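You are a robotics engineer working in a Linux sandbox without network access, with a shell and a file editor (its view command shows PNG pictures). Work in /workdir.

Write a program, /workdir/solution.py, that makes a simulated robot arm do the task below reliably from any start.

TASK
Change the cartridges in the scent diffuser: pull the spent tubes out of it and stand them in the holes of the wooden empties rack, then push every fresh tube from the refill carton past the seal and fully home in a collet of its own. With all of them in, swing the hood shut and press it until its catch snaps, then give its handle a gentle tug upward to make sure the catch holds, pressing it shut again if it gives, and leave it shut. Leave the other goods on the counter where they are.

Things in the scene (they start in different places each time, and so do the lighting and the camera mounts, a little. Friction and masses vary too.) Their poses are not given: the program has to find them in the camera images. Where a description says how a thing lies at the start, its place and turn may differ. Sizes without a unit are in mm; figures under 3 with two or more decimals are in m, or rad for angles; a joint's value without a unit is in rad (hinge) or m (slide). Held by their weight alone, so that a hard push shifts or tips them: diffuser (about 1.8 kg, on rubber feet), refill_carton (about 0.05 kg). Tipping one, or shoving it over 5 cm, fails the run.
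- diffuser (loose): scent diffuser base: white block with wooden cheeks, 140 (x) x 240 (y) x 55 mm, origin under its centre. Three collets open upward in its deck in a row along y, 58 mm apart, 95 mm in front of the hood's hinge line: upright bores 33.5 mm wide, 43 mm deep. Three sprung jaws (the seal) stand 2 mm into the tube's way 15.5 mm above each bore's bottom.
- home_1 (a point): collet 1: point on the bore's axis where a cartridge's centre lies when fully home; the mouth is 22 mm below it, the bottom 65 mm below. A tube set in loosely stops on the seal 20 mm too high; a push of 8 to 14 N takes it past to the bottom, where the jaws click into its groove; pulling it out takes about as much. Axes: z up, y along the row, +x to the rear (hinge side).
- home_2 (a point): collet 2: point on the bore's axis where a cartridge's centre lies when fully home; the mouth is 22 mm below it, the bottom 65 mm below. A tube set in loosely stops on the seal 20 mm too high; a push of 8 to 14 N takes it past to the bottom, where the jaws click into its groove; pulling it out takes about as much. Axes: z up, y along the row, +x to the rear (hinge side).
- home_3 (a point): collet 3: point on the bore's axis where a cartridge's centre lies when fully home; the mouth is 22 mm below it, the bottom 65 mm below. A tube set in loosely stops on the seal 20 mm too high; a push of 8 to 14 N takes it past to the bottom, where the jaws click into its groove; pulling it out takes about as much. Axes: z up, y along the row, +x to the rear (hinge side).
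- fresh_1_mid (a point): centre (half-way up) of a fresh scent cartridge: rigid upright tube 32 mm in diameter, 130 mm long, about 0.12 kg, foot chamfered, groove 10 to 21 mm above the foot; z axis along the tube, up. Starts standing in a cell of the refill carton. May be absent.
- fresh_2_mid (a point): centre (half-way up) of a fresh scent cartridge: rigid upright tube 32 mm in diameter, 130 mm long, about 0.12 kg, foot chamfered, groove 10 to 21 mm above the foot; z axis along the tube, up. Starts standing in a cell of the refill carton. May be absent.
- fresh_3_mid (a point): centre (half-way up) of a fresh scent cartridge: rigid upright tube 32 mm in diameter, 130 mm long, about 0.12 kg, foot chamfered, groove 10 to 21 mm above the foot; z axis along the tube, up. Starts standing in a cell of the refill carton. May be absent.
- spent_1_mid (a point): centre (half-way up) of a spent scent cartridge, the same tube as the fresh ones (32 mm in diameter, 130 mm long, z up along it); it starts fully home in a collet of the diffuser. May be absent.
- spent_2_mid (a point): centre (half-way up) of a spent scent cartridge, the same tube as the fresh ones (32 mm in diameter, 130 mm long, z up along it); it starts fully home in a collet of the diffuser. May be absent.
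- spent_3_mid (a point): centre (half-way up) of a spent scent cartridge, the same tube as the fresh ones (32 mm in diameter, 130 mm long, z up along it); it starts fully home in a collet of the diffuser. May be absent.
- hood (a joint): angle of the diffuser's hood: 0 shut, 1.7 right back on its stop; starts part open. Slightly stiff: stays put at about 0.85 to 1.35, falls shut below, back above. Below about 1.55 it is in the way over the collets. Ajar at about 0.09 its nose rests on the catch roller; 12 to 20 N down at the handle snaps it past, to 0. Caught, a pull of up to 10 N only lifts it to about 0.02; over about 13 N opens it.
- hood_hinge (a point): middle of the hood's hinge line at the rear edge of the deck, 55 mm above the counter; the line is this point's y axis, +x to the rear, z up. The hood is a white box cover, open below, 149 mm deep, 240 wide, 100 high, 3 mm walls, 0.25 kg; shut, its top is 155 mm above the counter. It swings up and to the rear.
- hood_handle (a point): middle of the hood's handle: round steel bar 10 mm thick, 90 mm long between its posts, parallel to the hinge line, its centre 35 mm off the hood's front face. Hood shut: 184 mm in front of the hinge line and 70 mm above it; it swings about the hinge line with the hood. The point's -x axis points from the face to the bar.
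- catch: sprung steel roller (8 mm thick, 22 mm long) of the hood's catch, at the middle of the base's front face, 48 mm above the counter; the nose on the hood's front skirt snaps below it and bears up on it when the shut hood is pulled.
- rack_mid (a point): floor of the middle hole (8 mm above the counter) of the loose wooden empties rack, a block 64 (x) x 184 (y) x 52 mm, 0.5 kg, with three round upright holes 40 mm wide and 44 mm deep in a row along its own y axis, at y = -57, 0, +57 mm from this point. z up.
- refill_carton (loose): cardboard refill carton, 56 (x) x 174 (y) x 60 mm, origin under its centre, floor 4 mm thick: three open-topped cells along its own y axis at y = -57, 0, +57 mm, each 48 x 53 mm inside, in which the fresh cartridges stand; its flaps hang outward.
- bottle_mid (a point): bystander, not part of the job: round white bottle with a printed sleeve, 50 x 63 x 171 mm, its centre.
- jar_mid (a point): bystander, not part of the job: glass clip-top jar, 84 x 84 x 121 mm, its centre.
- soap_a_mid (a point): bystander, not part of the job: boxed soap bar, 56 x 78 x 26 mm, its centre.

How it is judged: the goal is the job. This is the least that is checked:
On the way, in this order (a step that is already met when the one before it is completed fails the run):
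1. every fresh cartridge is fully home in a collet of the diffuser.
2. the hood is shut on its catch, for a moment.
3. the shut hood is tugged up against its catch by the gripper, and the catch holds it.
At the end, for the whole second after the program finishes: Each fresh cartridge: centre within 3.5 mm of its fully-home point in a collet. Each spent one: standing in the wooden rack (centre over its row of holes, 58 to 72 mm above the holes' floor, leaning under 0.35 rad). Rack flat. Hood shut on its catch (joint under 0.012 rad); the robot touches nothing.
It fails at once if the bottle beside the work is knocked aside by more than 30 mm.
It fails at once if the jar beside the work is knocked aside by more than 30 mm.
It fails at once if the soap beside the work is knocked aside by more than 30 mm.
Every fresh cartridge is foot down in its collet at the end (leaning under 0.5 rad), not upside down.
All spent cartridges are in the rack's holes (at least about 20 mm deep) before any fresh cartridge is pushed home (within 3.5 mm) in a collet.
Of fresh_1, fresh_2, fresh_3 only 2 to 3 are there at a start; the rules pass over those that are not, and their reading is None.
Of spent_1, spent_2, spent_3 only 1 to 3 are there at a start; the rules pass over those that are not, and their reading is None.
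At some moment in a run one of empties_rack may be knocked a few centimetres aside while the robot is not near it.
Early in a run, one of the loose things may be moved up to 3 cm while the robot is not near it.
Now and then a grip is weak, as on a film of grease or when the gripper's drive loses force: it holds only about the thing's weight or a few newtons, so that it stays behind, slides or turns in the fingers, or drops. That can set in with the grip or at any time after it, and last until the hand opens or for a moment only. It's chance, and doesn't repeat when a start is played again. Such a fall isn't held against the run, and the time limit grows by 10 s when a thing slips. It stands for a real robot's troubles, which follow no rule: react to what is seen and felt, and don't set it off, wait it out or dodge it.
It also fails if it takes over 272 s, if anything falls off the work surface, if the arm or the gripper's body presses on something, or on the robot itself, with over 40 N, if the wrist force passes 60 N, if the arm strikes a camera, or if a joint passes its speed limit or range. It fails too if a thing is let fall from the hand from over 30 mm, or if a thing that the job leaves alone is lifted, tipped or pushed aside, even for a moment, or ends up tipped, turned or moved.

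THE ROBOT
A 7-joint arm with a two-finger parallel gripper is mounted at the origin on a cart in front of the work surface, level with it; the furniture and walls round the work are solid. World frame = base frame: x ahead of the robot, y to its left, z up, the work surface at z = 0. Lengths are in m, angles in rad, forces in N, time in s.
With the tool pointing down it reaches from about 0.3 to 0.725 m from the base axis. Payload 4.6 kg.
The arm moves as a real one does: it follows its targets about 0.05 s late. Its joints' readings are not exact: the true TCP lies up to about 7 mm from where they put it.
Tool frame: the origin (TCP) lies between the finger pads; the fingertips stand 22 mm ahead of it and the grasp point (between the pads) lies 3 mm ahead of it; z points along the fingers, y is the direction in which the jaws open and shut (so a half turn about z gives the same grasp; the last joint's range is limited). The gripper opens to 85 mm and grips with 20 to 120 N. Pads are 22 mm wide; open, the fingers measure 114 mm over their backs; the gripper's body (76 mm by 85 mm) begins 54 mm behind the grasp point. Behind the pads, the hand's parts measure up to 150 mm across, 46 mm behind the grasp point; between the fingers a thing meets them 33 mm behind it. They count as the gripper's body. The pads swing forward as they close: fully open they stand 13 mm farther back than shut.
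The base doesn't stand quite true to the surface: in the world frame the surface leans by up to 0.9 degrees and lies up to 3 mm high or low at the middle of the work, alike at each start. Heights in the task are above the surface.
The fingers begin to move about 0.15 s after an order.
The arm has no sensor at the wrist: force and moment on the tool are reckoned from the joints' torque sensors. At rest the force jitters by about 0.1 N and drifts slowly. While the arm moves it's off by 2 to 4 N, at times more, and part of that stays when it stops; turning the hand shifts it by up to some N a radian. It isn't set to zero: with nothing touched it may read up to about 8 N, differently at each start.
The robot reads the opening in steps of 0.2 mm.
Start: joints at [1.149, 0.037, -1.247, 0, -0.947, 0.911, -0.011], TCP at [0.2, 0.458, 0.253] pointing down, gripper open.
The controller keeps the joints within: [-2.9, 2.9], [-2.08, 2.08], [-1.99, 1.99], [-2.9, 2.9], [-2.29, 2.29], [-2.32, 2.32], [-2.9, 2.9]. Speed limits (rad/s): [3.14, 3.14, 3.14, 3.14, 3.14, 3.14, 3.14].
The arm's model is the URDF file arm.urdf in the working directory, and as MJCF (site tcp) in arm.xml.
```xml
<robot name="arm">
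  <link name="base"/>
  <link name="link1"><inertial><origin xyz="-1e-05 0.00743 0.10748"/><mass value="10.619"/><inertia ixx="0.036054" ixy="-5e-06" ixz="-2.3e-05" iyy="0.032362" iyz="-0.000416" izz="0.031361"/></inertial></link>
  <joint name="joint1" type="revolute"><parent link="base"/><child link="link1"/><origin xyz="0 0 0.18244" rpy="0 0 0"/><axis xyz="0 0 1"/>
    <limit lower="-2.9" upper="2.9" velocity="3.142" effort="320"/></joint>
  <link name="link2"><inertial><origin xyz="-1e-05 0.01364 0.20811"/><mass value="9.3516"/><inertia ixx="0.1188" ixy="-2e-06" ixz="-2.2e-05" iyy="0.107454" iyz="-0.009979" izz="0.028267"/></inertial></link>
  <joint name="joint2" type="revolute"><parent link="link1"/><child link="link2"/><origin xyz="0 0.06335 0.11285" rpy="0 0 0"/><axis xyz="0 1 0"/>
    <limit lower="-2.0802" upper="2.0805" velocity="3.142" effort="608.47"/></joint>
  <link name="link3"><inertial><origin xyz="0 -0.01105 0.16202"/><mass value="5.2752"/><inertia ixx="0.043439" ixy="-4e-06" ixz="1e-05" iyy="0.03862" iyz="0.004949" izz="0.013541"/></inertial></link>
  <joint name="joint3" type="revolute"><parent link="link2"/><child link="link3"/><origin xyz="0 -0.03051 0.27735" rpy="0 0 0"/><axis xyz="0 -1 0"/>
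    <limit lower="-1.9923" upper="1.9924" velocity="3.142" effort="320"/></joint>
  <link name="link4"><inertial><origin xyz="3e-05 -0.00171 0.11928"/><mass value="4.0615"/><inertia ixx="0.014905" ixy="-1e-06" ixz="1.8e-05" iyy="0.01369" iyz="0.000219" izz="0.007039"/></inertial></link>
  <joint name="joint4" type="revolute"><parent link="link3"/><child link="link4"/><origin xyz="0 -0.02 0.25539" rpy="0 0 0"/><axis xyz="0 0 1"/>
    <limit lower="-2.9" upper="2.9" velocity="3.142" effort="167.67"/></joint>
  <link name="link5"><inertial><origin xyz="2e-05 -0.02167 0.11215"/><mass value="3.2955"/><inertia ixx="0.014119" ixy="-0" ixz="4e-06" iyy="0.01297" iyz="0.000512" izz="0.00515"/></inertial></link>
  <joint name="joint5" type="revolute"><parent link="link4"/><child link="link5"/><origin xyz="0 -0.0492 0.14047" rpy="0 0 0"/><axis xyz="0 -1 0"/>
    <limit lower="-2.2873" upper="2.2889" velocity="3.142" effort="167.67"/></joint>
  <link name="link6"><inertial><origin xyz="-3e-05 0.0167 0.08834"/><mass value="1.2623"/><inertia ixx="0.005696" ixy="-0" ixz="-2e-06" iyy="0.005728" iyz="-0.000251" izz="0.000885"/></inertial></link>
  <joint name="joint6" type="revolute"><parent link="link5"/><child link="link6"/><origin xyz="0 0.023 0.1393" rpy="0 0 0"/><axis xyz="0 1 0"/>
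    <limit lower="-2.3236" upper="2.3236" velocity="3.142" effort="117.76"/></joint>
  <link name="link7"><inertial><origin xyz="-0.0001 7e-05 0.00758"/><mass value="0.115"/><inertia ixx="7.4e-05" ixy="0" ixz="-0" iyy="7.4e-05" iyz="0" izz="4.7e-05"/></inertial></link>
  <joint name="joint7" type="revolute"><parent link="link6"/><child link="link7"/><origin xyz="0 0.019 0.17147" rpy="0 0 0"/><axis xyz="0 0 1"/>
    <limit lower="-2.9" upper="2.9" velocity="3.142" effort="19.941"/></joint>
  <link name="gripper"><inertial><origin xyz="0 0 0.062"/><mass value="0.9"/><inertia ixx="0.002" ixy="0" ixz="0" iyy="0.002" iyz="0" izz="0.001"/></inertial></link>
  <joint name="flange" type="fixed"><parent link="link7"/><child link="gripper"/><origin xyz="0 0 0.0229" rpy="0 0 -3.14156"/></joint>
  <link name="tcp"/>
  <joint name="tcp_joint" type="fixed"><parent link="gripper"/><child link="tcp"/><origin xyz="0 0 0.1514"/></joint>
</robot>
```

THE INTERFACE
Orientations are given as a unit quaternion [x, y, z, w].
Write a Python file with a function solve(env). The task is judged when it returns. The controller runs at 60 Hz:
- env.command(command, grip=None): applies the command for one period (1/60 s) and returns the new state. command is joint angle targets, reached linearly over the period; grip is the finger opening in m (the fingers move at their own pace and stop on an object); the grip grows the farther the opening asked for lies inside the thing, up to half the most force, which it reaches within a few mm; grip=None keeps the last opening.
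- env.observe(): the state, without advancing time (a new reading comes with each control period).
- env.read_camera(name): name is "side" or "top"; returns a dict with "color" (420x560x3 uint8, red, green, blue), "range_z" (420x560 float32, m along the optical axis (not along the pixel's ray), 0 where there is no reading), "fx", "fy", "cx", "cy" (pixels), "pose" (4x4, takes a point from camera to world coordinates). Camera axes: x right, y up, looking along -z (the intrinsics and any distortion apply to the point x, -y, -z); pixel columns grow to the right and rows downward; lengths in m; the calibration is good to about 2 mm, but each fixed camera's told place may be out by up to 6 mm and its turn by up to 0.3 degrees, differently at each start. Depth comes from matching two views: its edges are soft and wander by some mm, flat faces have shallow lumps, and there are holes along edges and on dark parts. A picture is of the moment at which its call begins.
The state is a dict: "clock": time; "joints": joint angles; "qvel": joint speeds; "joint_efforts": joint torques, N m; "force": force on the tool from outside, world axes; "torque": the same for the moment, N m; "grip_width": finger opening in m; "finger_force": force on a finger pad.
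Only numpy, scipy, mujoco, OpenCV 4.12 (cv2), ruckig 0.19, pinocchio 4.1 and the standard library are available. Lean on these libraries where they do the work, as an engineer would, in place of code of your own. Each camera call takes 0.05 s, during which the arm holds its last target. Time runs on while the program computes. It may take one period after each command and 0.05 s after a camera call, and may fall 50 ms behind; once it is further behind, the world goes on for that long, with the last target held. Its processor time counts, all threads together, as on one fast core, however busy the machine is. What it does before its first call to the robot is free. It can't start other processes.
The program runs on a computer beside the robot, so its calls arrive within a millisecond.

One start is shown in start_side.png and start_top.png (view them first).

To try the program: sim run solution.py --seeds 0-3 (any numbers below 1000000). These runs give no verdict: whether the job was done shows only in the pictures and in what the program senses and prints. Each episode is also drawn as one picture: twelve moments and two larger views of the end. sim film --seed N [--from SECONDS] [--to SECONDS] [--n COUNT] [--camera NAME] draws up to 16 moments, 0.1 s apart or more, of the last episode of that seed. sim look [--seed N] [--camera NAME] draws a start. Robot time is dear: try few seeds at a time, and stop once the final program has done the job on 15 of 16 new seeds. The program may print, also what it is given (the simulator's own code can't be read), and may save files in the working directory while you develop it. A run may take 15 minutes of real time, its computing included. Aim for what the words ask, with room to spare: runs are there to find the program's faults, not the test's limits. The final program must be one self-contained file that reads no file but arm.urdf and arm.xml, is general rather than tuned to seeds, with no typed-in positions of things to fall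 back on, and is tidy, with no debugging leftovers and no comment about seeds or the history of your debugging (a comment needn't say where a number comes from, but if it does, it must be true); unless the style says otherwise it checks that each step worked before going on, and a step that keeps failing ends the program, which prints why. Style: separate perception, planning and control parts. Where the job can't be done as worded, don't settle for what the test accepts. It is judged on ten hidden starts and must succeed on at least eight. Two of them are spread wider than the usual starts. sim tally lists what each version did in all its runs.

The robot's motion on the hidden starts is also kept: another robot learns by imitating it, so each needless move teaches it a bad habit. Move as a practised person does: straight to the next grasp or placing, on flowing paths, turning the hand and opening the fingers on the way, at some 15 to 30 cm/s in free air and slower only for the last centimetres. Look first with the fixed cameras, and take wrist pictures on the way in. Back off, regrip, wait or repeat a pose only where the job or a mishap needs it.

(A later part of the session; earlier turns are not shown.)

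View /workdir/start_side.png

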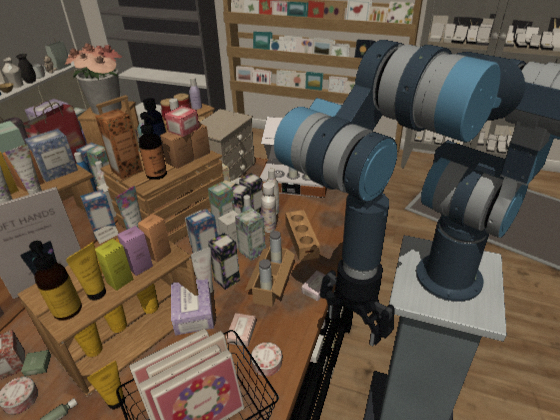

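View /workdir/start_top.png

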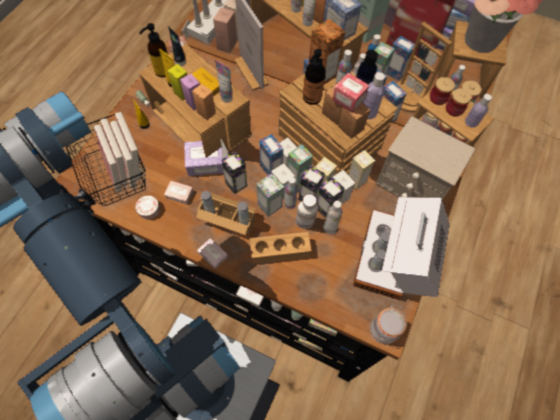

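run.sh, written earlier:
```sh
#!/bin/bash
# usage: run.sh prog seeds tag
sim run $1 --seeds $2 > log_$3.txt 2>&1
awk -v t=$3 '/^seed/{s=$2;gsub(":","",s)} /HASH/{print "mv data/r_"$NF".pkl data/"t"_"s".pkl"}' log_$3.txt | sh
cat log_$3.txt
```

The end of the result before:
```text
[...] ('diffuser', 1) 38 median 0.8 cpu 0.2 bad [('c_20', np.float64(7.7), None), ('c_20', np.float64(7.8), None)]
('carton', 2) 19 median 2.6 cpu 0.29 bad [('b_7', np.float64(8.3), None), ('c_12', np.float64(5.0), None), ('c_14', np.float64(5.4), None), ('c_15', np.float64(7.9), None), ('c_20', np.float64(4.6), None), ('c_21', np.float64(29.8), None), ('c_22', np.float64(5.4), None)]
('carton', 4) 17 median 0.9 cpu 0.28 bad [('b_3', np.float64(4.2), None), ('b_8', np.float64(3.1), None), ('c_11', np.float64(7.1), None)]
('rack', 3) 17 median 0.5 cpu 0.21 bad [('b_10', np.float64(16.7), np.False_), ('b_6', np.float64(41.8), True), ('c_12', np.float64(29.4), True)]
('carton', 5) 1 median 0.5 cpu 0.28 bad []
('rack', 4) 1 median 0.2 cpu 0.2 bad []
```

```bash
cd /workdir; python - <<'E'
import ed
from ed import *
rep('''        see.check_collets(pictures)
        hand.finish_opening()
        # From''','''        see.check_collets(pictures)
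        see.see_carton(pictures)
        hand.finish_opening()
        # From''')
save()
E
cat > drop.py <<'E'
import sys,traceback; sys.path.insert(0,'/workdir')
import numpy as np
from rec import Rec
import solution as S
np.set_printoptions(precision=3,suppress=True,linewidth=200)
def solve(env):
    env=Rec(env)
    try: run(env)
    except S.Failure as f: print('FAIL',f)
    except Exception: print(traceback.format_exc())
    finally: env.save()
def run(env):
    j=S.Job(env,S.Arm());see,hand=j.see,j.hand
    ot=S.Perception.take
    def take(self,*n):
        env.notes.append(('belief',len(env.pics),self.belief.x.copy(),self.belief.cov.copy(),set(self.fresh),set(self.loaded),set(self.racked)));return ot(self,*n)
    S.Perception.take=take
    of=S.Perception.find_stray
    def fs(s,t): r=of(s,t);print('stray',r,round(env.observe()['clock'],1));return r
    S.Perception.find_stray=fs
    osu=S.Planner.standing_up
    def su(s,*a):
        import time;t=time.process_time();r=osu(s,*a);print('plan',None if r is None else (r[1][0],r[1][-1]),round(time.process_time()-t,2));return r
    S.Planner.standing_up=su
    see.survey();rng=np.random.default_rng(int(env.id,16))
    j.take_fresh(False)
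    for k in range(2):
        H=j.plan.heights();spots=see.free_spots(see.first)
        for _ in range(3000):
            s=spots[rng.integers(len(spots))];a=rng.uniform(0,6.28);d=np.array([np.cos(a),np.sin(a)])
            pts=s+np.linspace(0,.15,8)[:,None]*d
            if .38<s[0]<.6 and abs(s[1])<.3 and pts[-1,0]>.36 and cv(H)[S.Plan.cells(pts)].max()<.02: break
        else: print('no room');return
        h=(a+np.pi/2-hand.pose[3]+np.pi/2)%np.pi-np.pi/2+hand.pose[3]
        pose=np.r_[0,0,0,h,-.33*d[1],.33*d[0]];goal=j.over(np.r_[s,0],pose,.012)
        print('tip at',s,'toward',d)
        j.carry(lambda:goal,.06*S.UP,slow_end=[(.02,.06)])
        hand.set_fingers(.07);hand.finish_opening();hand.draw_back(.06)
        j.attempt('retrieve',lambda _:j.retrieve(False));print('got',hand.state['grip_width'],round(hand.state['clock'],1))
    j.carry(lambda:S.shifted(hand.pose,.1*S.UP),0*S.UP);see.take('side')
def cv(H):
    import cv2;return cv2.dilate(H,S.Plan.disc(.035))
E
time ./run.sh drop.py 0,2,4,11 d
```

```text
seed 0: ran (46.78 s, 1.19 s of it while the program computed)
  peaks (forces smoothed over 0.04 s; joint_speed as a share of its limit): {'wrist_N': 16.14, 'joint_speed': 0.54}
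  printed:
    tip at [ 0.43 -0.12] toward [-0.294 -0.956]
    stray (array([ 0.426, -0.135,  0.016]), array([ 0.403, -0.263,  0.016])) 10.2
    plan (array([ 0.406, -0.243,  0.027, -0.182,  0.393, -0.073]), array([ 0.372, -0.269,  0.116, -0.182, -1.151,  0.212])) 0.66
    got 0.030615 24.0
    tip at [ 0.39 -0.08] toward [ 0.245 -0.969]
    stray (array([ 0.391, -0.098,  0.016]), array([ 0.438, -0.219,  0.016])) 30.1
    plan (array([ 0.416, -0.163,  0.027,  0.37 ,  0.373,  0.145]), array([ 0.382,  0.347,  0.076,  0.87 , -0.755, -0.895])) 1.59
    got 0.030615 44.5
    HASH de34a4
seed 2: ran (46.83 s, 0.85 s of it while the program computed)
  peaks (forces smoothed over 0.04 s; joint_speed as a share of its limit): {'wrist_N': 18.15, 'joint_speed': 0.42}
  printed:
    tip at [ 0.59 -0.22] toward [-1.     0.003]
    stray (array([ 0.584, -0.217,  0.016]), array([ 0.455, -0.234,  0.016])) 11.4
    plan (array([ 0.473, -0.232,  0.027, -1.44 ,  0.078, -0.595]), array([ 0.401, -0.239,  0.119, -1.44 , -0.126,  0.963])) 0.2
    got 0.030771999999999997 25.1
    tip at [ 0.53 -0.14] toward [-0.898 -0.441]
    stray (array([ 0.524, -0.141,  0.016]), array([ 0.405, -0.194,  0.016])) 31.3
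    plan (array([ 0.424, -0.186,  0.027, -1.153,  0.162, -0.366]), array([ 0.352, -0.149,  0.116, -0.153, -1.157,  0.178])) 0.45
    got 0.030615 44.6
    HASH 3e19bb
seed 4: stopped at 13.64 s: the force at the wrist passed 60 N (13.64 s, 0.37 s of it while the program computed)
  peaks (forces smoothed over 0.04 s; joint_speed as a share of its limit): {'wrist_N': 64.78, 'joint_speed': 0.27}
  printed:
    tip at [ 0.39 -0.24] toward [-0.099  0.995]
    the rack has been moved
    retrieve: the hand met something
    HASH 592c9d
seed 11: ran (12.25 s, 0.55 s of it while the program computed)
  peaks (forces smoothed over 0.04 s; joint_speed as a share of its limit): {'wrist_N': 14.01, 'joint_speed': 0.22}
  printed:
    tip at [ 0.39 -0.2 ] toward [ 1.    -0.023]
    stray (array([ 0.411, -0.203,  0.016]), array([ 0.541, -0.208,  0.016])) 10.9
    plan None 0.36
    FAIL the dropped tube lies where the hand cannot stand it up
    HASH cf8e71
seed 0 drawn, picture: /workdir/pics/film_47_0.png
seed 2 drawn, picture: /workdir/pics/film_47_2.png
seed 4 drawn, picture: /workdir/pics/film_47_4.png
seed 11 drawn, picture: /workdir/pics/film_47_11.png
4 run

real	7m16.697s
user	0m0.111s
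sys	0m0.068s
```

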